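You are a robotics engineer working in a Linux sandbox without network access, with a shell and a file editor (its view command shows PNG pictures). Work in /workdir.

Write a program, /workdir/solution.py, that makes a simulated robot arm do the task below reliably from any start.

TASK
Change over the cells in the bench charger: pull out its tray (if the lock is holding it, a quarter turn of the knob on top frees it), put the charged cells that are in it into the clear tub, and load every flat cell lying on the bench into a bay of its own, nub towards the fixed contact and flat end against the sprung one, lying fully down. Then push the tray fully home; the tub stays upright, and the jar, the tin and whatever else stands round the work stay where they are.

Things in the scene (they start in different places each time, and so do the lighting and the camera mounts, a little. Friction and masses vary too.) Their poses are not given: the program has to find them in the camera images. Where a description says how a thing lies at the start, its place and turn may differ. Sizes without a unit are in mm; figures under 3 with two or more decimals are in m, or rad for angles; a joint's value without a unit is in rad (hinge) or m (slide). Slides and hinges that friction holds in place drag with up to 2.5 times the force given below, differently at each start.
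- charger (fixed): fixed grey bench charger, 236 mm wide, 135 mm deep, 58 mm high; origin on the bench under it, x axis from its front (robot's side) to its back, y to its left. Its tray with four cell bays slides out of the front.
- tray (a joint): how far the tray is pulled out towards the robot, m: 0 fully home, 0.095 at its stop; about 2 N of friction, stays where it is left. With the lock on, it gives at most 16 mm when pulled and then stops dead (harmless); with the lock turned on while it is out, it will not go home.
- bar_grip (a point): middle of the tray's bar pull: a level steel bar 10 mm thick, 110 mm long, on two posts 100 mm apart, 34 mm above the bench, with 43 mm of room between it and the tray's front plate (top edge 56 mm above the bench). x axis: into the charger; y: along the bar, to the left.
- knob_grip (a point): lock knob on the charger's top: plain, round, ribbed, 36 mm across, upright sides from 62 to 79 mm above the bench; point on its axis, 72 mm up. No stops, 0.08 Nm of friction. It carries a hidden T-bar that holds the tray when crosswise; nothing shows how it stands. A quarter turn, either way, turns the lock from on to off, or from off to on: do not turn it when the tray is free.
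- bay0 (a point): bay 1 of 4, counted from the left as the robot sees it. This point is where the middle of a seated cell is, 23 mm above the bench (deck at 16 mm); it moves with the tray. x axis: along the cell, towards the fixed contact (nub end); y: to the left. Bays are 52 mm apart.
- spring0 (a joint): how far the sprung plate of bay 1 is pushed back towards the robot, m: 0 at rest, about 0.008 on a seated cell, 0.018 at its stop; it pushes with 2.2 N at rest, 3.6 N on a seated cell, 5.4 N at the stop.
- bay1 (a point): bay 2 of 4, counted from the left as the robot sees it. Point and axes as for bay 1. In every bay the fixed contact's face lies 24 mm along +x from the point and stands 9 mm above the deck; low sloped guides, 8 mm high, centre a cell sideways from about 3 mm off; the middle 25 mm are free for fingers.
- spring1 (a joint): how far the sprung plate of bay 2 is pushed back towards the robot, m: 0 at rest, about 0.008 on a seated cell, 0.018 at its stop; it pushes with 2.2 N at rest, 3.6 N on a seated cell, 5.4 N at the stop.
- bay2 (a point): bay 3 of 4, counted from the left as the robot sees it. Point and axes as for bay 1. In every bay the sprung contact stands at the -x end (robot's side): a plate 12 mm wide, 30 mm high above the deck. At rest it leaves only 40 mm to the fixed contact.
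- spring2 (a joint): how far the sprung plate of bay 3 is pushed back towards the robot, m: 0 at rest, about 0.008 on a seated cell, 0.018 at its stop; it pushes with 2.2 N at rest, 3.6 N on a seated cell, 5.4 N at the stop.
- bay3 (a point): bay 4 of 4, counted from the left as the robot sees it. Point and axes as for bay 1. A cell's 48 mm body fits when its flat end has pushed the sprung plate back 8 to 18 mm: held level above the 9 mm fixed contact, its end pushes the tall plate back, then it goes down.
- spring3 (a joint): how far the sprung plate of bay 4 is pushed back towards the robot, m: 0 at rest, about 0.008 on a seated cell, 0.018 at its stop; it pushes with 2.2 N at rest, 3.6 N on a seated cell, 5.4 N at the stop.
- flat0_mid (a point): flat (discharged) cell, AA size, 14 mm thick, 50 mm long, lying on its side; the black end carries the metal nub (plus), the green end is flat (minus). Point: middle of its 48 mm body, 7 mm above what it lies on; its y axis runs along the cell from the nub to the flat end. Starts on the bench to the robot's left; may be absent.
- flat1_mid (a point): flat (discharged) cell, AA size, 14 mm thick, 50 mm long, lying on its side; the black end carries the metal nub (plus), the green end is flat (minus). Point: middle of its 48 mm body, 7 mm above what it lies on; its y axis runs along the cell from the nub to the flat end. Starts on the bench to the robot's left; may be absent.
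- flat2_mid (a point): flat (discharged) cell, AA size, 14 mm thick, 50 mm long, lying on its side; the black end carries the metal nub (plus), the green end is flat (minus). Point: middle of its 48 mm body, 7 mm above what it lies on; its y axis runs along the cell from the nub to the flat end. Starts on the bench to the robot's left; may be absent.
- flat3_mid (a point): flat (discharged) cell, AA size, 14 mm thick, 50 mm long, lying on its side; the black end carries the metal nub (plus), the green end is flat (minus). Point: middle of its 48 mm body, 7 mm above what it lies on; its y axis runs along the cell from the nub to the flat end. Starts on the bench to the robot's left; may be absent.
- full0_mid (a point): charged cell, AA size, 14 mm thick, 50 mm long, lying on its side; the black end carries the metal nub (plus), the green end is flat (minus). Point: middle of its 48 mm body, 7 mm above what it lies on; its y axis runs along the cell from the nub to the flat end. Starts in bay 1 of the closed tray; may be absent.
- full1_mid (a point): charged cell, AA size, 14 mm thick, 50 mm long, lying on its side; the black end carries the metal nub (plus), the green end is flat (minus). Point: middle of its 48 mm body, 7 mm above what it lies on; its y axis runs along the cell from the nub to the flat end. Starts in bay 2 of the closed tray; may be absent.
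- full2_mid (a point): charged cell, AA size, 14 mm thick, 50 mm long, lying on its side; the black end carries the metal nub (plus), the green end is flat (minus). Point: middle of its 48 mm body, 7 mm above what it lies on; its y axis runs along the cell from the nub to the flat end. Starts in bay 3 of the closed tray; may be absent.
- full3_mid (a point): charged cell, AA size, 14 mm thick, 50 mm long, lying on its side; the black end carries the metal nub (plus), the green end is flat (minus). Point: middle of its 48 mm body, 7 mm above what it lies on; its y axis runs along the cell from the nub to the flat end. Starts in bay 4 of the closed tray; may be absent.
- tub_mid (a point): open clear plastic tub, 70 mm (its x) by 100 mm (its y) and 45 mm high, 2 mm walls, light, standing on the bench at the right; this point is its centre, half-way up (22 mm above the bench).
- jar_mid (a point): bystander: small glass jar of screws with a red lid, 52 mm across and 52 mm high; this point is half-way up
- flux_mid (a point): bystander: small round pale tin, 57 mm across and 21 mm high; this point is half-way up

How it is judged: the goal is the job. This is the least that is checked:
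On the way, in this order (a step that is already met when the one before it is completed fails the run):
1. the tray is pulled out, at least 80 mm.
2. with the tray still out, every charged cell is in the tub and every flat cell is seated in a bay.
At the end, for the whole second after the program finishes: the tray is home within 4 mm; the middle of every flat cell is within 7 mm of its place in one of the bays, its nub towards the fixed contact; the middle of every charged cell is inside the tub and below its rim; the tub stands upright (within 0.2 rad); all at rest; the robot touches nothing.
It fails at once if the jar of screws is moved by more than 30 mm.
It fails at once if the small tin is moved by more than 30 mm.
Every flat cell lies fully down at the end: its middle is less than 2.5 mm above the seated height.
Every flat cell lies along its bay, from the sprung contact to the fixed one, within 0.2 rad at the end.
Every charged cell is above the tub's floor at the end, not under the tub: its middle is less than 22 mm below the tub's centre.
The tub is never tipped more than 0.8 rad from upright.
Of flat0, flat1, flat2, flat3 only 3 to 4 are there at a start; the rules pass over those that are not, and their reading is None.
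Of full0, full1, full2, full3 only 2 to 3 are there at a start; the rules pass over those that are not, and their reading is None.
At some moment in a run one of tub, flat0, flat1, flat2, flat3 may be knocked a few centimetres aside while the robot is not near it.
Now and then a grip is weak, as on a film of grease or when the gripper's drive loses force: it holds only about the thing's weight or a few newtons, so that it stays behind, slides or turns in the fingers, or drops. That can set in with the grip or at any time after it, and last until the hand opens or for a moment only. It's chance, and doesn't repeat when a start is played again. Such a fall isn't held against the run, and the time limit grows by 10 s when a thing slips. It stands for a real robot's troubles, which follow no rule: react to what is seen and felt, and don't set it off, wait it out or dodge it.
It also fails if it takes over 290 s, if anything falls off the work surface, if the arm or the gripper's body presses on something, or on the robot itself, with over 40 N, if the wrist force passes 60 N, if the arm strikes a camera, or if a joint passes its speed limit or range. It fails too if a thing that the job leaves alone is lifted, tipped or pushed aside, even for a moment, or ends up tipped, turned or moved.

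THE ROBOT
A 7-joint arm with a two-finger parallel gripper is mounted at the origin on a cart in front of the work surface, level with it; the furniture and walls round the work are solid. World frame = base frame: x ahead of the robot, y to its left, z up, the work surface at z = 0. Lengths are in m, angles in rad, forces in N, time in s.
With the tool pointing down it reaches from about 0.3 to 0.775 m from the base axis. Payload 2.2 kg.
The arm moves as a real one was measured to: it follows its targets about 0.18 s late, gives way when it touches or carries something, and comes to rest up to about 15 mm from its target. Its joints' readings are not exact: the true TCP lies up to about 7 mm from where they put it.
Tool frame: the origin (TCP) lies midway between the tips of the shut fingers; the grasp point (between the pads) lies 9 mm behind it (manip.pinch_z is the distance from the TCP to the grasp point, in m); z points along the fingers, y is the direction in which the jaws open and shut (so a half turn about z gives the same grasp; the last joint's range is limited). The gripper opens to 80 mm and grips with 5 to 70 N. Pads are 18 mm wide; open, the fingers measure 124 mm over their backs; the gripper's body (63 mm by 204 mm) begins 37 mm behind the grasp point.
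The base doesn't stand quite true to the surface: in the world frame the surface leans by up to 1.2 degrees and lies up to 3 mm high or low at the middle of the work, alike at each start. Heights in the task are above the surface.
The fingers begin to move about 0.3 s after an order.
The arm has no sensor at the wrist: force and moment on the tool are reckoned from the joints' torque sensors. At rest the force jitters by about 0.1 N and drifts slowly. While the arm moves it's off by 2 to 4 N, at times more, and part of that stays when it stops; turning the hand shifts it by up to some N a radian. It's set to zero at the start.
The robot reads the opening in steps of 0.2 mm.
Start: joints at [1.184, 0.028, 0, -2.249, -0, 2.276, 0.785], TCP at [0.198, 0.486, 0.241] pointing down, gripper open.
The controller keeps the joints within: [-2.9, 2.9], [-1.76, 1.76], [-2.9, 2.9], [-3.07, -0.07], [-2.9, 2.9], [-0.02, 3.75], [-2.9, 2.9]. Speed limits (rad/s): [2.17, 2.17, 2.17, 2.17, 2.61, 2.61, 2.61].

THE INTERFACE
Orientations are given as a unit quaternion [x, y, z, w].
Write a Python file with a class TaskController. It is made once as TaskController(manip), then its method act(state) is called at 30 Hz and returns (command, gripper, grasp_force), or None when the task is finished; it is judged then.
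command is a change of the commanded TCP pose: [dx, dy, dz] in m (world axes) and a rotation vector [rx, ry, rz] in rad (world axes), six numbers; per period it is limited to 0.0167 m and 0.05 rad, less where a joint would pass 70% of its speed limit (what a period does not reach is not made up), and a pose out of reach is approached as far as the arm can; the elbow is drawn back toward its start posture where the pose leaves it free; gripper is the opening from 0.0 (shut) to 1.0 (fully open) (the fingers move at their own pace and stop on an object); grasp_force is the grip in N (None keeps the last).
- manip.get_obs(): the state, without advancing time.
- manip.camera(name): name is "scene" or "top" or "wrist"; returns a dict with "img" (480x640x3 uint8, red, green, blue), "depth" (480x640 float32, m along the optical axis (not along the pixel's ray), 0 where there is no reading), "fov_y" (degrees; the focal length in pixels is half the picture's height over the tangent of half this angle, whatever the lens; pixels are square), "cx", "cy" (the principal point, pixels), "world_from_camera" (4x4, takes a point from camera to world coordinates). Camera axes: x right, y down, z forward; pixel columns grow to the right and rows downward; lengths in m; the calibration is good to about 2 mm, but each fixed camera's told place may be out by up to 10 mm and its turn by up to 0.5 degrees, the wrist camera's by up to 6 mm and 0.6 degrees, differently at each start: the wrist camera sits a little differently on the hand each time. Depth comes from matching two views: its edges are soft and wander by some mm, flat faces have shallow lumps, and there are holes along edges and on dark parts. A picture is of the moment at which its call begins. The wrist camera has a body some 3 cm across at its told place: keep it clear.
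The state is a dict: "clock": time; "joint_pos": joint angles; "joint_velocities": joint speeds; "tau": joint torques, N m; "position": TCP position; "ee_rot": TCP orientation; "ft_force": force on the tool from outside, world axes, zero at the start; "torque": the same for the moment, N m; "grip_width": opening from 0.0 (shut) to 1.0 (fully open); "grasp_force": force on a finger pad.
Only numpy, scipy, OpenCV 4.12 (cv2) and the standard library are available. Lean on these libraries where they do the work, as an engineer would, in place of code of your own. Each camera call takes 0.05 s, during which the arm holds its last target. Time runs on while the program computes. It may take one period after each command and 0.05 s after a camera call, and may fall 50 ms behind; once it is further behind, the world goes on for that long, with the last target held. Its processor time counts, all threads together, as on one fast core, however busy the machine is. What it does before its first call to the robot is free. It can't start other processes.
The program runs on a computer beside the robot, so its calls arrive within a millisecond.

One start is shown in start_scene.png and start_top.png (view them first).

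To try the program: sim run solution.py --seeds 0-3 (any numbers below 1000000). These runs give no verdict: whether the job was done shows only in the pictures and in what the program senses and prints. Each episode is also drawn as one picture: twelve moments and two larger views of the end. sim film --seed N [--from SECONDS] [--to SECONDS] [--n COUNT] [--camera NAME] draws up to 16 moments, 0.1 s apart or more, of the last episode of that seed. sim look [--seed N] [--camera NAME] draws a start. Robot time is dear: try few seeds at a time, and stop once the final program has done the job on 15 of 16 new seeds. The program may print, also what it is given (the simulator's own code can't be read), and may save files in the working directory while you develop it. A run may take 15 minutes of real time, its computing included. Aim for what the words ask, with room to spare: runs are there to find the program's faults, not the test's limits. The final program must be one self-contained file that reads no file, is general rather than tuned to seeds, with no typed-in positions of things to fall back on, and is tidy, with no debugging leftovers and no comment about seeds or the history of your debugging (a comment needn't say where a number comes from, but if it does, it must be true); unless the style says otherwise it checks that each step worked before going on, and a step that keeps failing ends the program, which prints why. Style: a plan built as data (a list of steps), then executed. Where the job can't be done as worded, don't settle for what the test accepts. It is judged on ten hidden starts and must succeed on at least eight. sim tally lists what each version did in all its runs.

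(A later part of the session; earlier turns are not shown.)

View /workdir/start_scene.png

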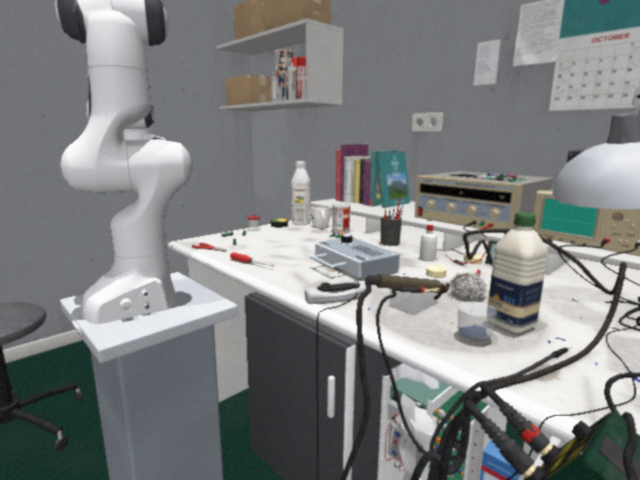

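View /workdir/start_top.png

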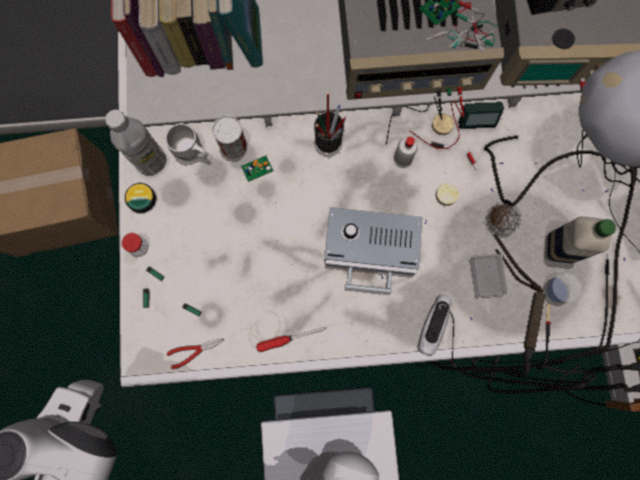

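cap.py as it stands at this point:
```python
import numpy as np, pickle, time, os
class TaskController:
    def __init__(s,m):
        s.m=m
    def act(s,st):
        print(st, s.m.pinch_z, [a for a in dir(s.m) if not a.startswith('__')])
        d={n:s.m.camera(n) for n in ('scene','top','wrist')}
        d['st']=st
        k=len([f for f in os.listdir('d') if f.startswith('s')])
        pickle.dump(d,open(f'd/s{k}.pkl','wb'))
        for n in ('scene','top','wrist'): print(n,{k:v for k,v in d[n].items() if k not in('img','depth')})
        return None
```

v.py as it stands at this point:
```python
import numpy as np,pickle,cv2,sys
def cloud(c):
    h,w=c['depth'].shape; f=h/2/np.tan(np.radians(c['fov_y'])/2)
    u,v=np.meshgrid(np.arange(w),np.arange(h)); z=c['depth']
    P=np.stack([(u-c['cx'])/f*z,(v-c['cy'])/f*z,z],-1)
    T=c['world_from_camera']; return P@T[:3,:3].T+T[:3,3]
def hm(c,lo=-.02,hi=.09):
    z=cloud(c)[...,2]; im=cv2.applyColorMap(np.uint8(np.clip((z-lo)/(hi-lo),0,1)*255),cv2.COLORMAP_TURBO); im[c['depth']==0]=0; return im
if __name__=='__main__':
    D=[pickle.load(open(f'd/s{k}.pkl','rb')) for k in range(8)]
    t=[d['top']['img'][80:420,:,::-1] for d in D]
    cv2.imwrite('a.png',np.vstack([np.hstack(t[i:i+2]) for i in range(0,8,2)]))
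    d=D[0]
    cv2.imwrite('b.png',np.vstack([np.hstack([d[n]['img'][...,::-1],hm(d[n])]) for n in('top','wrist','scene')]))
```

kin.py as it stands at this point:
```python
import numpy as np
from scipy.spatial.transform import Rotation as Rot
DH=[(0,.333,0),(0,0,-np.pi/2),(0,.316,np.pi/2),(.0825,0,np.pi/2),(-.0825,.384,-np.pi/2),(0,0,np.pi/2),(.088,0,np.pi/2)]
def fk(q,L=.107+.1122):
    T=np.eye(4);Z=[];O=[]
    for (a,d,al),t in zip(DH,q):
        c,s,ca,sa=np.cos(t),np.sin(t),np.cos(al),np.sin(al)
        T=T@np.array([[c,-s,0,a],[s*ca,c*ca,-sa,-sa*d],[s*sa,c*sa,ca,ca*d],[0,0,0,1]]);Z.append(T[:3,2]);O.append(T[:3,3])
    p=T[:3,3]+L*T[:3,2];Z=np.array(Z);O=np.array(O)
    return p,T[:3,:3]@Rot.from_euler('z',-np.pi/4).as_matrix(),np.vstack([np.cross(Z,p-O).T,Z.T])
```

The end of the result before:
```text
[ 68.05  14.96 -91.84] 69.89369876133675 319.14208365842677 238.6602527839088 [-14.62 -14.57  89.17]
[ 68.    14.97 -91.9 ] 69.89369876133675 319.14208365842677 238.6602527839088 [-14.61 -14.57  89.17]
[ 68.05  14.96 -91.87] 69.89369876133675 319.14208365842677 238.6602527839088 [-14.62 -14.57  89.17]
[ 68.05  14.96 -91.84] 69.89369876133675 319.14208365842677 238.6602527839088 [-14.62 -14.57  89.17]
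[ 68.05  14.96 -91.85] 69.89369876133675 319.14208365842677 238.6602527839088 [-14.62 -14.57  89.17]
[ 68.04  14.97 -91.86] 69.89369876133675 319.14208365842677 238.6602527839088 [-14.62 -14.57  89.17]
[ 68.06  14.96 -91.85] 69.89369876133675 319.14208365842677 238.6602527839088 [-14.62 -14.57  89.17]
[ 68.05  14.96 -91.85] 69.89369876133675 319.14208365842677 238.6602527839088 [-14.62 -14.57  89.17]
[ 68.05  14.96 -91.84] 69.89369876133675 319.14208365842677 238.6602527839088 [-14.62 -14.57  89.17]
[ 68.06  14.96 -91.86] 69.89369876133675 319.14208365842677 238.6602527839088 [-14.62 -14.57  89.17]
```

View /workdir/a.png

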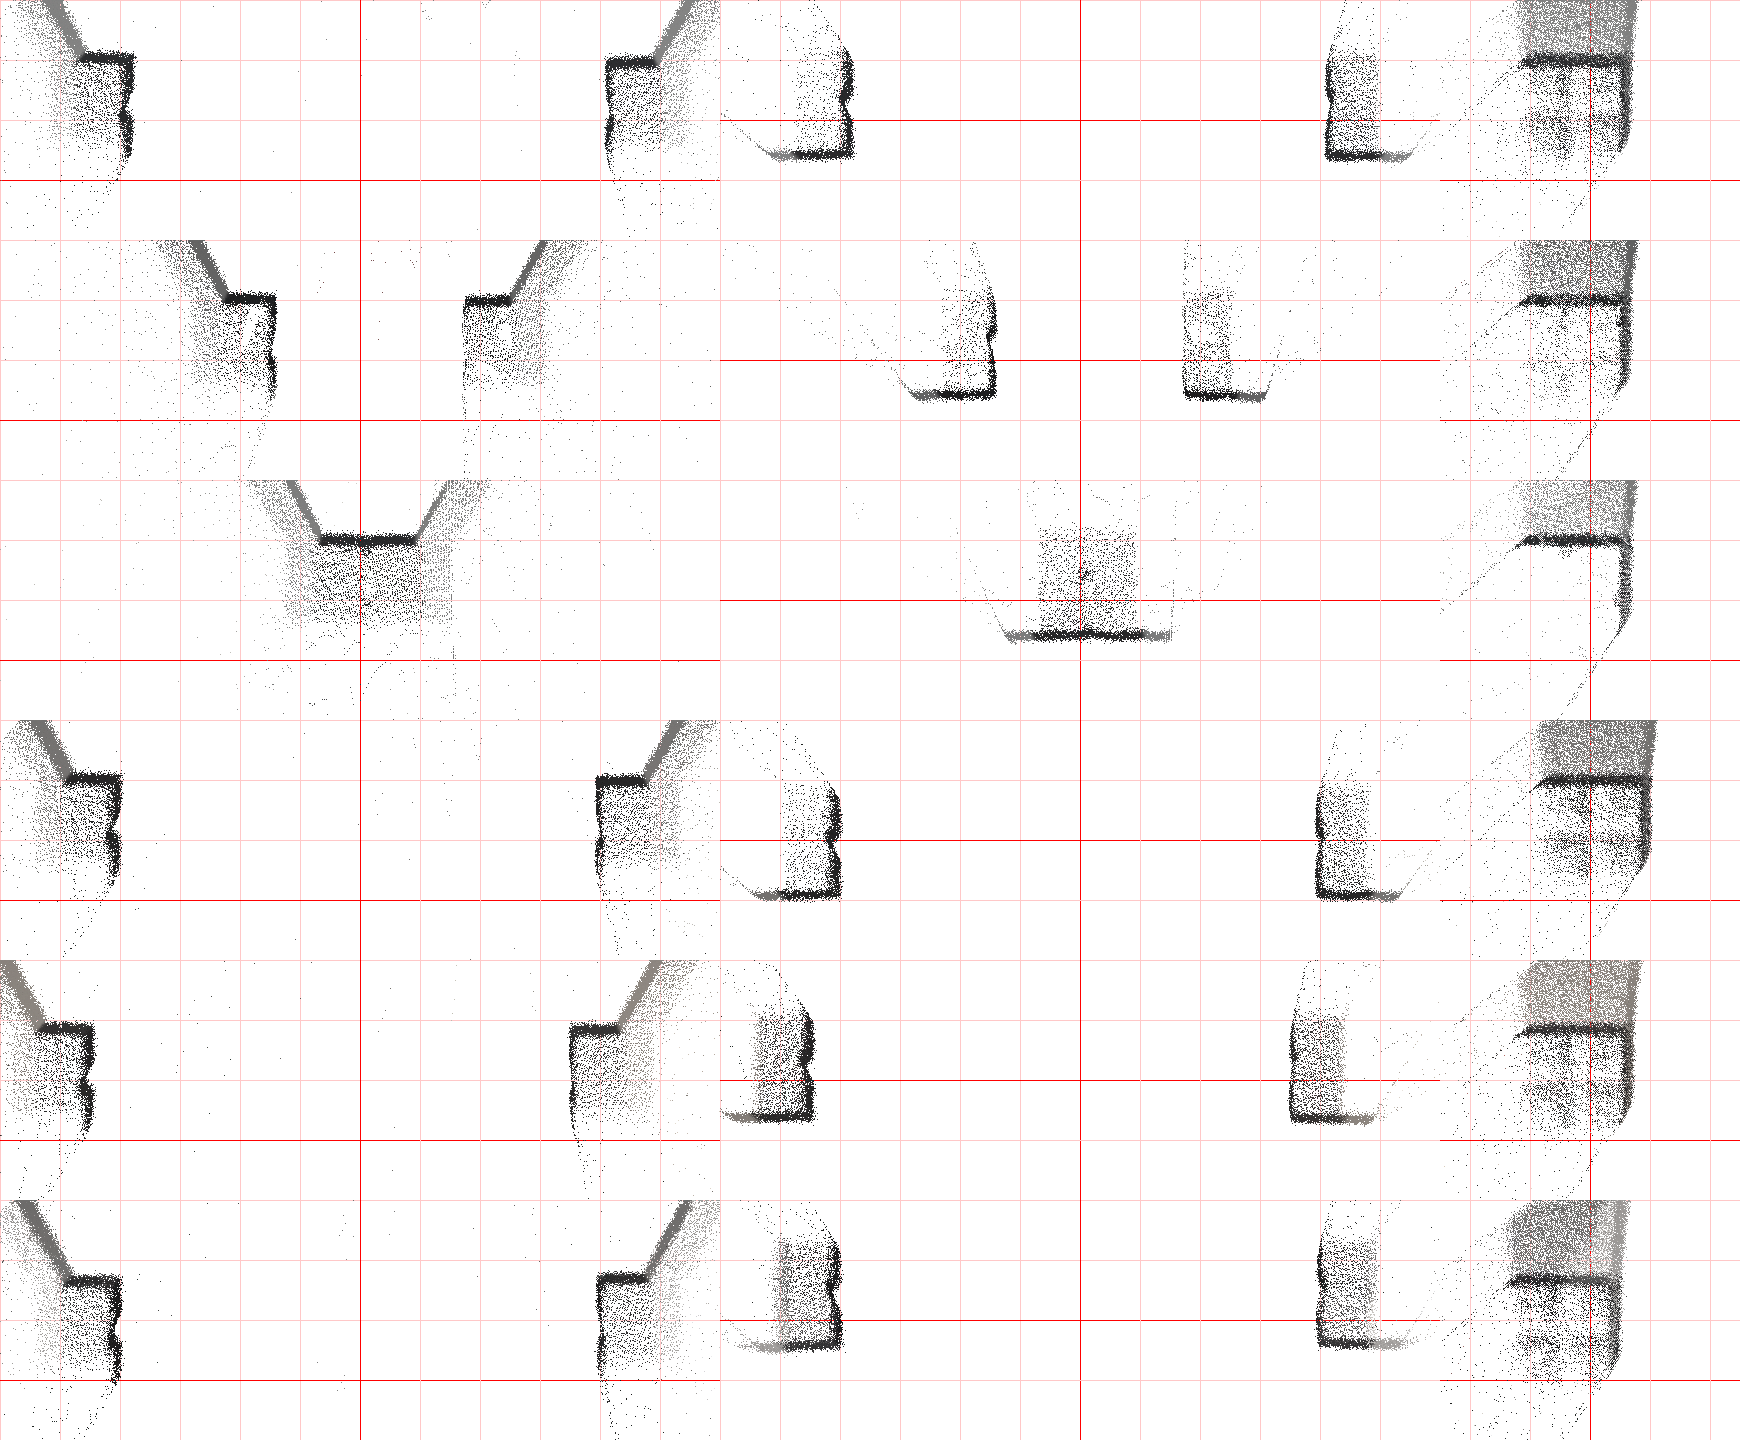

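```bash
cd /workdir; sim run cap.py --seeds 8-31 >/dev/null; cat > a5.py <<'E'
from v import *
from kin import *
np.set_printoptions(precision=2,suppress=True,linewidth=200)
L,pics=pickle.load(open('d/e1.pkl','rb'))
D=[pickle.load(open(f'd/s{k}.pkl','rb')) for k in range(32)]
def mode(v,w=.0008):
    v=np.sort(v);n=np.searchsorted(v,v+2*w)-np.arange(len(v));i=n.argmax();return v[i:i+n[i]].mean()
out=[]
for d in D:
    p=d['wrist'];R=Rot.from_quat(d['st']['ee_rot']).as_matrix();t=d['st']['position']
    Q=((cloud(p)-t)@R)[(p['depth']>0)&(p['depth']<.14)]
    r=[]
    for s in(-1,1):
        q=Q[(s*Q[:,1]>.03)&(s*Q[:,1]<.056)&(Q[:,2]>-.028)]
        x=mode(q[:,0]);b=q[q[:,0]<x-.003];z=mode(b[:,2]);y=mode(b[(b[:,2]>z+.002),1])
        r.append([x,y,z])
    out.append(np.r_[np.mean(r,0),np.diff(r,axis=0)[0]]*1e3)
out=np.array(out);print(out,out.mean(0),out.std(0))
def ortho(p,c,a,W=.36,res=.0004):
    P=cloud(p);k=p['depth']>0;Q=P[k][::20];m=abs(Q[:,2])<.025
    for b in(.008,.004,.002):
        co=np.linalg.lstsq(np.c_[Q[m,:2],np.ones(m.sum())],Q[m,2],rcond=None)[0];m=abs(Q[:,2]-Q[:,:2]@co[:2]-co[2])<b
    print(co*1e3);h=P[...,2]-P[...,:2]@co[:2]-co[2]
    xy=(P[...,:2]-c)@np.array([[np.cos(a),-np.sin(a)],[np.sin(a),np.cos(a)]])
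    return xy[k]*1e3,h[k]*1e3
for p in pics[1:3]:
    xy,h=ortho(p,[.674,.022],-.1717)
    m=(h>53)&(h<63)&(abs(xy)<150).all(1);print(cv2.minAreaRect(xy[m].astype('f4')),np.median(h[m]))
    m=(h>75)&(h<90)&(abs(xy)<100).all(1)&(xy[:,0]>-50);print('knob',cv2.minAreaRect(xy[m].astype('f4')),np.median(h[m]))
    m=(h>34)&(h<42)&(abs(xy[:,1])<35)&(xy[:,0]<-90)&(xy[:,0]>-150);print('bar',np.percentile(xy[m,0],[2,50,98]),np.median(h[m]))
    for x in range(-84,-56,2):
        m=(abs(xy[:,0]-x)<1)&(abs(xy[:,1])<30);print(x,m.sum(),np.median(h[m]) if m.any() else 0)
t=[d['top']['img'][110:380,100:580,::-1] for d in D[8:]]
cv2.imwrite('a.png',np.vstack([np.hstack(t[i:i+4]) for i in range(0,24,4)]))
E
python3 a5.py
```

View /workdir/a.png

```text
[[  5.96   1.44 -19.95   0.18  80.44   0.63]
 [  9.26  -0.54 -19.98   0.14  80.89   0.42]
 [  6.33  -5.02 -18.46   0.45  81.02   0.27]
 [  4.1   -0.38 -16.71  -0.36  81.12  -0.41]
 [  9.45  -0.89 -12.66   0.57  80.91   0.26]
 [ 12.75   0.51 -14.69  -0.56  80.84  -0.14]
 [  8.98   1.   -22.08   0.21  80.41   0.28]
 [  8.78  -2.76 -18.91   0.71  80.71  -0.21]
 [  4.97  -4.5  -14.74   0.45  80.85   0.42]
 [  3.9    0.32 -15.6    0.01  80.73  -0.8 ]
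 [  8.76   1.46 -19.43  -0.14  80.38  -0.21]
 [  7.31  -3.21 -18.7   -0.4   80.71  -0.54]
 [ 11.05  -1.04 -21.42  -0.28  80.47   0.37]
 [  8.33   1.78 -20.01  -0.09  80.82  -0.49]
 [  6.15   0.65 -18.83  -0.11  80.73   0.31]
 [  9.96  -6.25 -21.05   0.05  81.01   0.29]
 [ 12.34  -2.18 -20.94  -0.47  81.02  -0.49]
 [  5.4   -0.11 -21.55  -0.48  80.89  -0.08]
 [  5.82  -2.08 -20.73  -0.18  80.74  -0.27]
 [  6.9   -3.99 -17.53  -0.66  80.97  -0.08]
 [  9.29  -0.59 -19.81   0.13  80.83   0.32]
 [ 10.33  -1.16 -18.53   0.28  81.19  -0.62]
 [  7.75  -0.58 -22.23  -0.33  81.03  -0.3 ]
 [  6.03  -0.34 -15.51   0.65  80.93  -0.19]
 [ 13.01  -5.35 -15.41   0.49  80.75   0.35]
 [  5.99  -4.33 -18.48   0.33  80.41   0.54]
 [  4.32  -1.96 -19.18  -0.7   80.79   0.39]
 [  8.77   2.3  -15.43   0.15  80.68  -0.59]
 [  5.52  -0.28 -20.75   0.71  80.61   0.26]
 [ 10.65  -3.73 -14.88   0.06  80.85  -0.29]
 [  4.86  -0.47 -15.39   0.08  80.84   0.59]
 [ 11.98   3.07 -17.83  -0.62  80.78  -0.79]] [  7.97  -1.23 -18.36   0.01  80.79  -0.02] [2.61 2.33 2.52 0.41 0.2  0.42]
[ 14.89 -13.42  -1.82]
((-7.1041717529296875, -6.1744537353515625), (138.2240447998047, 236.55996704101562), 0.2156626284122467) 57.67677199285704
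knob ((8.531378746032715, 53.65611267089844), (36.463016510009766, 36.629859924316406), 10.071235656738281) 82.35801606982533
bar [-126.96 -121.17 -118.21] 37.836863325903295
-84 369 213.24772442404617
-82 838 213.08269388412248
-80 982 213.01093503147553
-78 1071 212.5345661986559
-76 1015 213.44126011380328
-74 1159 212.27807319563183
-72 1368 212.00685179376595
-70 1458 212.57891556275882
-68 2420 210.42792858304261
-66 4305 210.06968073136107
-64 667 232.17215554886425
-62 337 57.952549128871134
-60 988 240.91577994304112
-58 3301 242.45657327569072
[ 15.62 -11.48  -2.83]
((-48.814170837402344, -4.771453857421875), (172.74444580078125, 238.99598693847656), 0.0839412584900856) 57.63552692999778
knob ((7.330142498016357, 55.73284912109375), (37.82997131347656, 39.20887756347656), 15.33757209777832) 82.28794265346325
bar [-127.28 -121.42 -117.49] 37.709424357040724
-84 34 120.03241318914564
-82 100 121.3306200896013
-80 492 122.30983156478993
-78 702 122.54299605449316
-76 824 122.42461283827785
-74 1237 121.69567093637855
-72 1328 121.43722212098284
-70 1397 121.47417874389218
-68 1515 121.54194360704611
-66 1510 122.08421411117938
-64 4996 117.83468233205079
-62 7811 138.37973838660815
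-60 1810 141.26774904618907
-58 750 57.73193661769705
```

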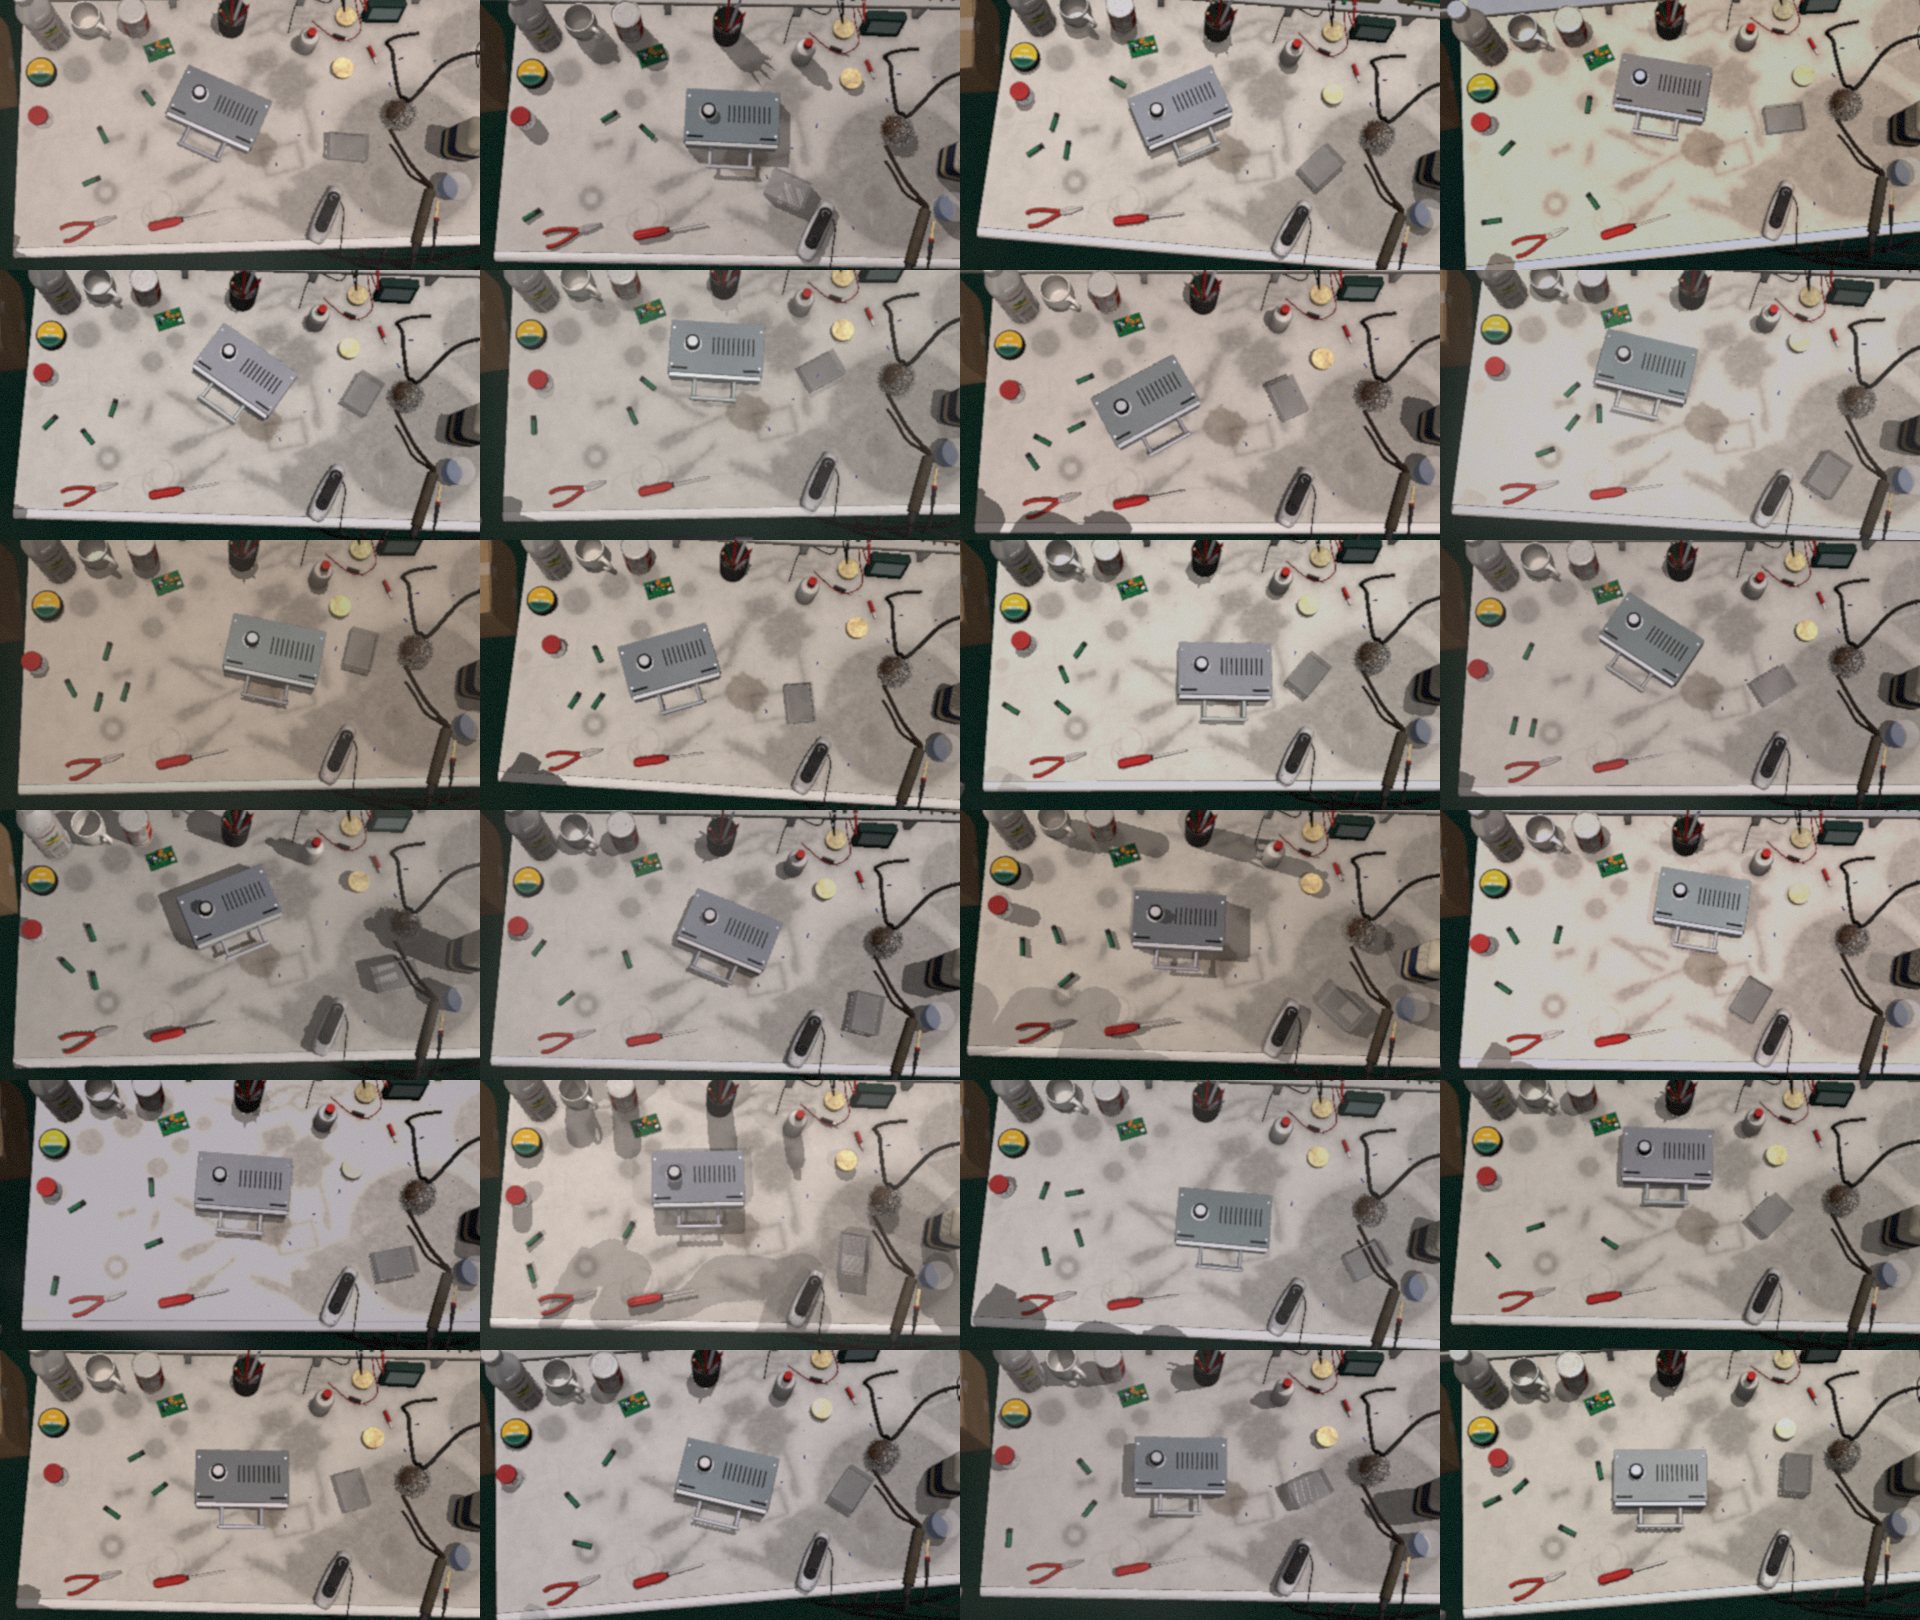

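```bash
cd /workdir; cat > p1_base.py <<'E'
"""Change over the cells in the bench charger.

The overhead camera gives the layout; the wrist camera, calibrated against the fingers, measures
each thing from close by just before it is touched. The job is a list of steps (make_plan), each
of which checks its own result and is tried again a few times before the program gives up.

Lengths are in m and angles in rad. Poses are in the bench frame: the world frame, tilted and
shifted so that the bench is z = 0. A "height" is measured from the bench as one picture shows it.
"""
from collections import deque
from dataclasses import dataclass, field
from typing import Callable

import cv2
import numpy as np
from scipy import ndimage
from scipy.spatial.transform import Rotation

cv2.setNumThreads(1)

# ---------------------------------------------------------------- the robot

DT = 1 / 30
MAX_OPENING = 0.080
LAG_TICKS = 6
MAX_STEP, MAX_TURN = 0.016, 0.048
# Link length, offset and twist of each joint (modified Denavit-Hartenberg), and flange to TCP.
LINKS = [(0, 0.333, 0), (0, 0, -np.pi / 2), (0, 0.316, np.pi / 2), (0.0825, 0, np.pi / 2),
         (-0.0825, 0.384, -np.pi / 2), (0, 0, np.pi / 2), (0.088, 0, np.pi / 2)]
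TOOL_LENGTH = 0.2192
# Approximate model of the arm's compliance, and the part of its joint friction that is fed forward.
JOINT_STIFFNESS = np.diag([40.0, 30, 50, 25, 35, 25, 10])
TOOL_STIFFNESS = np.diag([750.0, 750, 750, 15, 15, 15])
JOINT_FRICTION = np.array([0, 0.4, 0, 1.8, 0, 0.3, 0.1])
TRIM_GAIN = 2.5
# Hand yaw, counted from the TCP's bearing, that keeps the last joint well inside its range.
YAW_RANGE = (-1.9, 3.45)
REACH = (0.30, 0.775)
# Tool-frame x of the pads' side that faces the wrist camera, and z of their upper face.
PAD_SIDE, PAD_TOP = 0.0086, -0.0183

# ---------------------------------------------------------------- the things

CHARGER_DEPTH, CHARGER_WIDTH, CHARGER_HEIGHT = 0.135, 0.236, 0.058
BAR_HEIGHT, BAR_RADIUS = 0.034, 0.005
KNOB_DIAMETER = 0.036
TRAY_TRAVEL = 0.095
CELL_LENGTH, CELL_RADIUS = 0.048, 0.007
TUB_SIZE, TUB_HEIGHT = (0.070, 0.100), 0.045


class Failed(Exception):
    """A step did not do what it was meant to."""


# ================================================================ geometry

def wrap(angle):
    return (angle + np.pi) % (2 * np.pi) - np.pi


def heading(yaw):
    return np.array([np.cos(yaw), np.sin(yaw)])


def densest(values, half_width):
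    """The mean of the most crowded stretch of the values."""
    values = np.sort(values)
    counts = np.searchsorted(values, values + 2 * half_width) - np.arange(len(values))
    first = counts.argmax()
    return float(values[first:first + counts[first]].mean())


@dataclass
class Frame:
    """A place and a direction on the bench."""
    xy: np.ndarray
    yaw: float

    def axes(self):
        return np.array([heading(self.yaw), heading(self.yaw + np.pi / 2)])

    def at(self, x, y=0.0):
        return self.xy + np.array([x, y]) @ self.axes()

    def moved(self, x, y=0.0, turn=0.0):
        return Frame(self.at(x, y), self.yaw + turn)

    def local(self, points):
        return (np.asarray(points)[..., :2] - self.xy) @ self.axes().T


def wrist_yaw(frame):
    """The frame's yaw, unwound into the last joint's range; None if the hand cannot take it."""
    bearing = np.arctan2(frame.xy[1], frame.xy[0])
    turn = (frame.yaw - bearing - YAW_RANGE[0]) % (2 * np.pi) + YAW_RANGE[0]
    return bearing + turn if turn <= YAW_RANGE[1] else None


def jacobian(joints):
    pose, axes, origins = np.eye(4), [], []
    for (length, offset, twist), angle in zip(LINKS, joints):
        c, s, ct, st = np.cos(angle), np.sin(angle), np.cos(twist), np.sin(twist)
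        pose = pose @ np.array([[c, -s, 0, length], [s * ct, c * ct, -st, -st * offset],
                                [s * st, c * st, ct, ct * offset], [0, 0, 0, 1]])
        axes.append(pose[:3, 2])
        origins.append(pose[:3, 3])
    tcp = origins[-1] + TOOL_LENGTH * axes[-1]
    return np.vstack([np.cross(axes, tcp - np.array(origins)).T, np.transpose(axes)])


def difference(pose, other):
    """The shift and rotation vector that take the other (position, rotation) to this one."""
    return np.r_[pose[0] - other[0], (pose[1] * other[1].inv()).as_rotvec()]


def displaced(pose, change):
    return pose[0] + change[:3], Rotation.from_rotvec(change[3:]) * pose[1]


# ================================================================ motion

class Arm:
    """Keeps the hand pointing down at the bench and servos it onto a goal (x, y, z, yaw).

    The motions are generators that yield one robot command per control period.
    """

    def __init__(self, state, bench):
        self.state = state
        self.bench = bench
        self.tilt = Rotation.from_matrix(bench[:3, :3])
        self.sent = self.measured()
        x_axis = (self.tilt.inv() * self.sent[1]).apply([1, 0, 0])
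        self.goal = np.r_[self.position, np.arctan2(x_axis[1], x_axis[0])]
        self.trail = deque([self.sent] * LAG_TICKS, maxlen=LAG_TICKS)
        self.trim = np.zeros(6)
        self.boost = np.zeros(6)
        self.opening, self.grip_force = MAX_OPENING, 20.0

    def measured(self):
        return np.array(self.state["position"]), Rotation.from_quat(self.state["ee_rot"])

    @property
    def position(self):
        return (self.state["position"] - self.bench[:3, 3]) @ self.bench[:3, :3]

    @property
    def force(self):
        return self.state["ft_force"] @ self.bench[:3, :3]

    @property
    def gap(self):
        return self.state["grip_width"] * MAX_OPENING

    def goal_pose(self):
        return (self.bench[:3, :3] @ self.goal[:3] + self.bench[:3, 3],
                self.tilt * Rotation.from_euler("xz", [np.pi, self.goal[3]]))

    def tick(self, compliant=False):
        """One command. Friction is fed forward; unless compliant, the error left is integrated."""
        goal = self.goal_pose()
        error = difference(self.trail[0], self.measured())
        velocity = difference(goal, self.trail[-1]) / DT
        travelling = np.linalg.norm(difference(goal, self.trail[0]) * [1, 1, 1, .1, .1, .1]) > 0.008
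        self.trail.append(goal)
        if not travelling:
            self.trim += TRIM_GAIN * DT * np.clip(error, -0.02, 0.02) * (
                [0, 0, 0, 0, 0, 1] if compliant else 1)

        jac = jacobian(self.state["joint_pos"])
        wanted = np.linalg.pinv(jac) @ (0.3 * velocity + (0 if compliant else error))
        torque = JOINT_FRICTION * np.clip(wanted / 0.002, -1, 1)
        stiffness = JOINT_STIFFNESS + jac.T @ TOOL_STIFFNESS @ jac
        self.boost += 0.5 * (jac @ np.linalg.solve(stiffness, torque) - self.boost)

        change = difference(displaced(goal, self.trim + self.boost), self.sent)
        change /= max(1, np.linalg.norm(change[:3]) / MAX_STEP, np.linalg.norm(change[3:]) / MAX_TURN)
        self.sent = displaced(self.sent, change)
        return change, self.opening / MAX_OPENING, self.grip_force

    def wait(self, seconds, compliant=False):
        for _ in range(round(seconds / DT)):
            yield self.tick(compliant)

    def move(self, xy=None, z=None, yaw=None, speed=0.45, compliant=False, until=None):
        """A straight, smooth move at the given peak speed. True if `until` cut it short."""
        start, end = self.goal.copy(), self.goal.copy()
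        for index, value in ((slice(0, 2), xy), (2, z), (3, yaw)):
            if value is not None:
                end[index] = value
        distance = np.linalg.norm(end[:3] - start[:3])
        turn = end[3] - start[3]
        swing = np.arctan2(end[1], end[0]) - np.arctan2(start[1], start[0])
        seconds = max(np.pi / 2 * max(distance / speed, abs(turn) / 1.25, abs(turn - swing) / 1.45),
                      2.2 * np.sqrt(distance), 0.2)
        ticks = int(np.ceil(seconds / DT))
        for i in range(1, ticks + 1):
            self.goal = start + (end - start) * (1 - np.cos(np.pi * i / ticks)) / 2
            yield self.tick(compliant)
            if until and until():
                return True
        return False

    def settle(self, tolerance=0.001, timeout=1.5):
        """Wait until the hand rests at its goal. False if it does not get there."""
        recent = deque(maxlen=4)
        for _ in range(round(timeout / DT)):
            yield self.tick()
            error = difference(self.goal_pose(), self.measured()) * [1, 1, 1, .06, .06, .06]
            recent.append(error)
            if (len(recent) == recent.maxlen and np.linalg.norm(error) < tolerance
                    and np.linalg.norm(error - recent[0]) < tolerance / 2):
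                return True
        return False

    def relax(self):
        """Stop pressing: take the place where the hand is as its goal."""
        self.goal[:3] = self.position
        self.trail.extend([self.goal_pose()] * LAG_TICKS)

    def fingers(self, opening, force=None, compliant=True):
        """Open or shut the fingers and wait until they have stopped."""
        self.opening = opening
        self.grip_force = force or self.grip_force
        yield from self.wait(0.4, compliant)
        gaps = deque(maxlen=4)
        for _ in range(round(1.5 / DT)):
            yield self.tick(compliant)
            gaps.append(self.gap)
            if len(gaps) == gaps.maxlen and np.ptp(gaps) < 0.0003:
                return


# ================================================================ pictures

def rigid(rotation, position):
    matrix = np.eye(4)
    matrix[:3, :3], matrix[:3, 3] = rotation.as_matrix(), position
    return matrix


def tool_pose(state):
    return rigid(Rotation.from_quat(state["ee_rot"]), state["position"])


def focal_length(shot):
    return shot["depth"].shape[0] / 2 / np.tan(np.radians(shot["fov_y"]) / 2)


def back_project(shot, camera):
    """The point that each pixel shows, in the frame in which the camera's pose is given."""
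    depth, focal = shot["depth"], focal_length(shot)
    x = ((np.arange(depth.shape[1]) - shot["cx"]) / focal).astype(np.float32)
    y = ((np.arange(depth.shape[0]) - shot["cy"]) / focal).astype(np.float32)
    return cv2.transform(cv2.merge([depth * x, depth * y[:, None], depth]), camera[:3])


def fit_bench(points):
    """Coefficients of z = ax + by + c for the lowest broad surface near z = 0."""
    points = points[abs(points[:, 2]) < 0.03].astype(float)
    if len(points) < 50:
        return np.zeros(3)
    design = np.c_[points[:, :2], np.ones(len(points))]
    plane = np.array([0, 0, np.percentile(points[:, 2], 25)])
    for band in (0.007, 0.005, 0.003, 0.0025):
        near = abs(points[:, 2] - design @ plane) < band
        plane = np.linalg.lstsq(design[near], points[near, 2], rcond=None)[0]
    return plane


def find_bench(shot):
    """world_from_bench, from the overhead picture."""
    points = back_project(shot, shot["world_from_camera"])[::4, ::4].reshape(-1, 3)
    reach = np.hypot(points[:, 0], points[:, 1])
    a, b, c = fit_bench(points[(points[:, 0] > REACH[0]) & (reach < REACH[1])])
    return rigid(Rotation.align_vectors([[-a, -b, 1]], [[0, 0, 1]])[0], [0, 0, c])


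def calibrate_wrist(shot, state):
    """tool_from_camera, corrected so that the open fingers' pads are seen where they are."""
    told = np.linalg.inv(tool_pose(state)) @ shot["world_from_camera"]
    points = back_project(shot, told)[(shot["depth"] > 0) & (shot["depth"] < 0.14)]
    corners = []
    for side in (-1, 1):
        pad = points[(abs(side * points[:, 1] - 0.043) < 0.013) & (points[:, 2] > PAD_TOP - 0.01)]
        if len(pad) < 200:
            raise Failed("the wrist camera does not see the open fingers")
        x = densest(pad[:, 0], 0.0008)
        pad = pad[pad[:, 0] < x - 0.003]
        z = densest(pad[:, 2], 0.0008)
        corners.append([x, densest(pad[pad[:, 2] > z + 0.002, 1], 0.0008), z])
    turn = Rotation.align_vectors([[0, 1, 0]], [np.subtract(corners[1], corners[0])])[0]
    return rigid(turn, [PAD_SIDE, 0, PAD_TOP] - turn.apply(np.mean(corners, axis=0))) @ told


class View:
    """One picture as points in the bench frame, with their heights above the bench."""

    def __init__(self, shot, camera, tool=None):
        self.shot, self.camera, self.tool = shot, camera, tool
        self.image = shot["img"]
        self.points = back_project(shot, camera)
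        self.valid = shot["depth"] > 0
        if tool is not None:
            self.in_tool = cv2.transform(self.points, np.linalg.inv(tool)[:3])
            hand = self.valid & (self.in_tool[..., 2] < 0.004) & (self.in_tool[..., 0] < 0.04)
            self.valid &= cv2.dilate(hand.astype(np.uint8), np.ones((7, 7), np.uint8)) == 0
        self.plane = fit_bench(self.points[::6, ::6][self.valid[::6, ::6]])
        self.height = self.points[..., 2] - self.bench_z(self.points[..., :2])

    def bench_z(self, xy):
        return xy[..., 0] * self.plane[0] + xy[..., 1] * self.plane[1] + self.plane[2]

    def band(self, low, high):
        return self.valid & (self.height > low) & (self.height < high)

    def cloud(self, mask):
        """(x, y, height) of the chosen pixels."""
        return np.c_[self.points[mask][:, :2], self.height[mask]]


def blobs(mask, min_pixels):
    count, labels, stats, _ = cv2.connectedComponentsWithStats(mask.astype(np.uint8))
    return [labels == i for i in range(1, count) if stats[i, cv2.CC_STAT_AREA] >= min_pixels]


def bounding_box(xy):
    """Frame (x along the short side, away from the robot) and size of the points' rectangle."""
    centre, size, degrees = cv2.minAreaRect(xy.astype(np.float32))
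    yaw = np.radians(degrees if size[0] < size[1] else degrees + 90)
    return Frame(np.array(centre), wrap(2 * yaw) / 2), np.sort(size)


def find_charger(view):
    """The charger's frame, from the rectangle of its top."""
    top = view.band(CHARGER_HEIGHT - 0.009, CHARGER_HEIGHT + 0.009).astype(np.uint8)
    top = cv2.morphologyEx(cv2.medianBlur(top, 5), cv2.MORPH_OPEN, np.ones((7, 7), np.uint8))
    for blob in blobs(top, 2000):
        frame, size = bounding_box(view.points[blob & view.band(0.045, 0.07)][:, :2])
        if np.allclose(size, [CHARGER_DEPTH, CHARGER_WIDTH], atol=0.025):
            return frame
    raise Failed("the charger is not in view")
E
cat > e2_tail.py <<'E'

import pickle
class TaskController:
    def __init__(s,m):
        s.m=m; s.g=None; s.log=[]; s.pics=[]
    def act(s,st):
        if s.g is None:
            top=s.m.camera('top'); s.bench=find_bench(top); s.arm=Arm(st,s.bench); s.mount=calibrate_wrist(s.m.camera('wrist'),st)
            s.top=View(top,np.linalg.inv(s.bench)@top['world_from_camera']); s.g=s.run()
        s.arm.state=st
        try: c=next(s.g)
        except StopIteration:
            pickle.dump((s.log,s.pics),open('d/e2.pkl','wb')); return None
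        s.log.append(dict(st,goal=s.arm.goal.copy(),pos=s.arm.position,trim=s.arm.trim.copy())); return c
    def look(s):
        st=s.m.get_obs(); shot=s.m.camera('wrist'); tool=np.linalg.inv(s.bench)@tool_pose(st)
        s.pics.append((shot,tool@s.mount,tool)); return View(shot,tool@s.mount,tool)
    def settle(s,n,*a):
        t=s.arm.state['clock']; ok=yield from s.arm.settle(*a); print(n,ok,'%.2f %.2f'%(t,s.arm.state['clock']-t),((s.arm.position-s.arm.goal[:3])*1e3).round(1),(s.arm.trim*1e3).round(1))
    def pull(s,c,z):
        a=s.arm; a.opening=.03
        yield from a.move(c.at(-.118),.11,c.yaw+np.pi/2); yield from a.move(z=z+.026); yield from s.settle('bar')
        yield from a.fingers(0,30); print(a.gap); f0=a.force; p0=a.position
        def stuck():
            return (a.force-f0)[:2]@heading(c.yaw)>18
        r=yield from a.move(c.at(-.118-.1),speed=.06,compliant=True,until=stuck)
        yield from a.wait(.3,True)
        print('pull',r,c.local(a.position)-c.local(p0),a.force-f0)
        if r: yield from a.move(c.at(-.118+.003),speed=.06,compliant=True);  yield from a.wait(.3,True)
        a.relax(); yield from a.fingers(.03); yield from a.move(z=.11)
        return r
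    def run(s):
        a=s.arm; c=find_charger(s.top); print(c)
        a.opening=.03
        yield from a.move(c.at(-.02),.2,c.yaw); yield from s.settle('look',.002)
        v=s.look(); c=find_charger(v); print(c,v.plane)
        z=v.bench_z(c.at(-.118)); k=bounding_box(v.points[v.band(.075,.09)&(abs(c.local(v.points))<[.05,.1]).all(-1)][:,:2])[0]; print(c.local(k.xy))
        p=v.cloud(v.band(.03,.042)); l=c.local(p); print('bar',np.median(l[(abs(l[:,1])<.03)&(l[:,0]<-.09),0]))
        if (yield from s.pull(c,z)):
            a.opening=.06
            yield from a.move(k.xy,.11,c.yaw+np.pi/2); yield from a.move(z=v.bench_z(k.xy)+.065); yield from s.settle('knob')
            yield from a.fingers(0,30); print(a.gap); s.look()
            yield from a.move(yaw=c.yaw,compliant=True); yield from a.wait(.5,True); s.look()
            yield from a.fingers(.06); yield from a.move(z=.11)
            yield from s.pull(c,z)
        yield from a.move(c.at(-.12),.13,c.yaw); yield from s.settle('tray'); s.look()
        yield from a.move(c.at(-.12,.026),.07,c.yaw); yield from s.settle('tray'); s.look()
        for d in (.003,-.003,-.002,.01,-.015):
            yield from a.move(a.goal[:2]+d*heading(c.yaw)); yield from s.settle('step')
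        yield from a.move(c.at(-.17,0),.10,c.yaw); yield from s.settle('tray'); s.look()
E
cat p1_base.py e2_tail.py > e2.py; sim run e2.py --seeds 0
cat > a6.py <<'E'
from p1_base import *
import pickle
L,pics=pickle.load(open('d/e2.pkl','rb'))
def hm(v,lo=-.005,hi=.07):
    im=cv2.applyColorMap(np.uint8(np.clip((v.height-lo)/(hi-lo),0,1)*255),cv2.COLORMAP_TURBO); im[~v.valid]=0; return im
cv2.imwrite('a.png',np.vstack([np.hstack([p[0]['img'][...,::-1],hm(View(*p))]) for p in pics[-3:]]))
E
python3 a6.py
```

View /workdir/a.png

```text
seed 0: ran (27.03 s)
  peaks (forces smoothed over 0.04 s; joint_speed as a share of its limit): {'wrist_N': 11.4, 'joint_speed': 0.43}
  printed:
    Frame(xy=array([0.67291218, 0.02170378]), yaw=np.float64(-0.19006874173451926))
    look True 2.37 1.50 [1.5 0.9 0.1] [-3.7 -0.2  2.4 -4.1  5.1 -4.6]
    Frame(xy=array([0.67093939, 0.01498068]), yaw=np.float64(-0.1758818162915574)) [ 0.01283221 -0.01823608 -0.00423151]
    [0.01303566 0.05987735]
    bar -0.11575295552515852
    bar True 6.55 1.33 [ 0.6 -0.1 -0.4] [-1.5 -2.3 -2.6 -8.7  2.4 28.8]
    0.009456894409937888
    pull False [-0.08386154  0.00112072] [ 2.6163372  -1.34293056 -2.65525194]
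    tray True 14.92 0.80 [-0.2  0.8  0.1] [  1.    2.9  -0.8  16.9  -3.3 -23.4]
    tray False 16.33 1.50 [ 0.5  1.  -0.1] [ -4.4   0.6   3.4   4.9  10.  -10.5]
    step False 18.08 1.50 [-0.  -0.   0.2] [-1.1 -0.3 -2.5 -3.7 -5.5 -5. ]
    step True 19.78 1.33 [ 0.8  0.2 -0.3] [-3.6 -0.7  3.6 -4.8  4.3 -5.5]
    step True 21.32 0.20 [0.8 0.1 0.1] [-4.3 -0.7  3.6 -5.   5.9 -4.8]
    step True 21.75 0.83 [-0.9 -0.  -0.2] [ 1.4 -0.5 -1.5 -3.5 -4.2 -0. ]
    step True 22.88 0.77 [ 0.3 -0.2  0.9] [-4.   0.6  3.3 -6.1 -1.4 -1.7]
    tray False 24.18 1.50 [-0.5 -0.8  0. ] [ 1.1 -2.9 -0.8 -2.2 -4.4 27.1]
seed 0 drawn, picture: /workdir/pics/film_34_0.png
1 run
```

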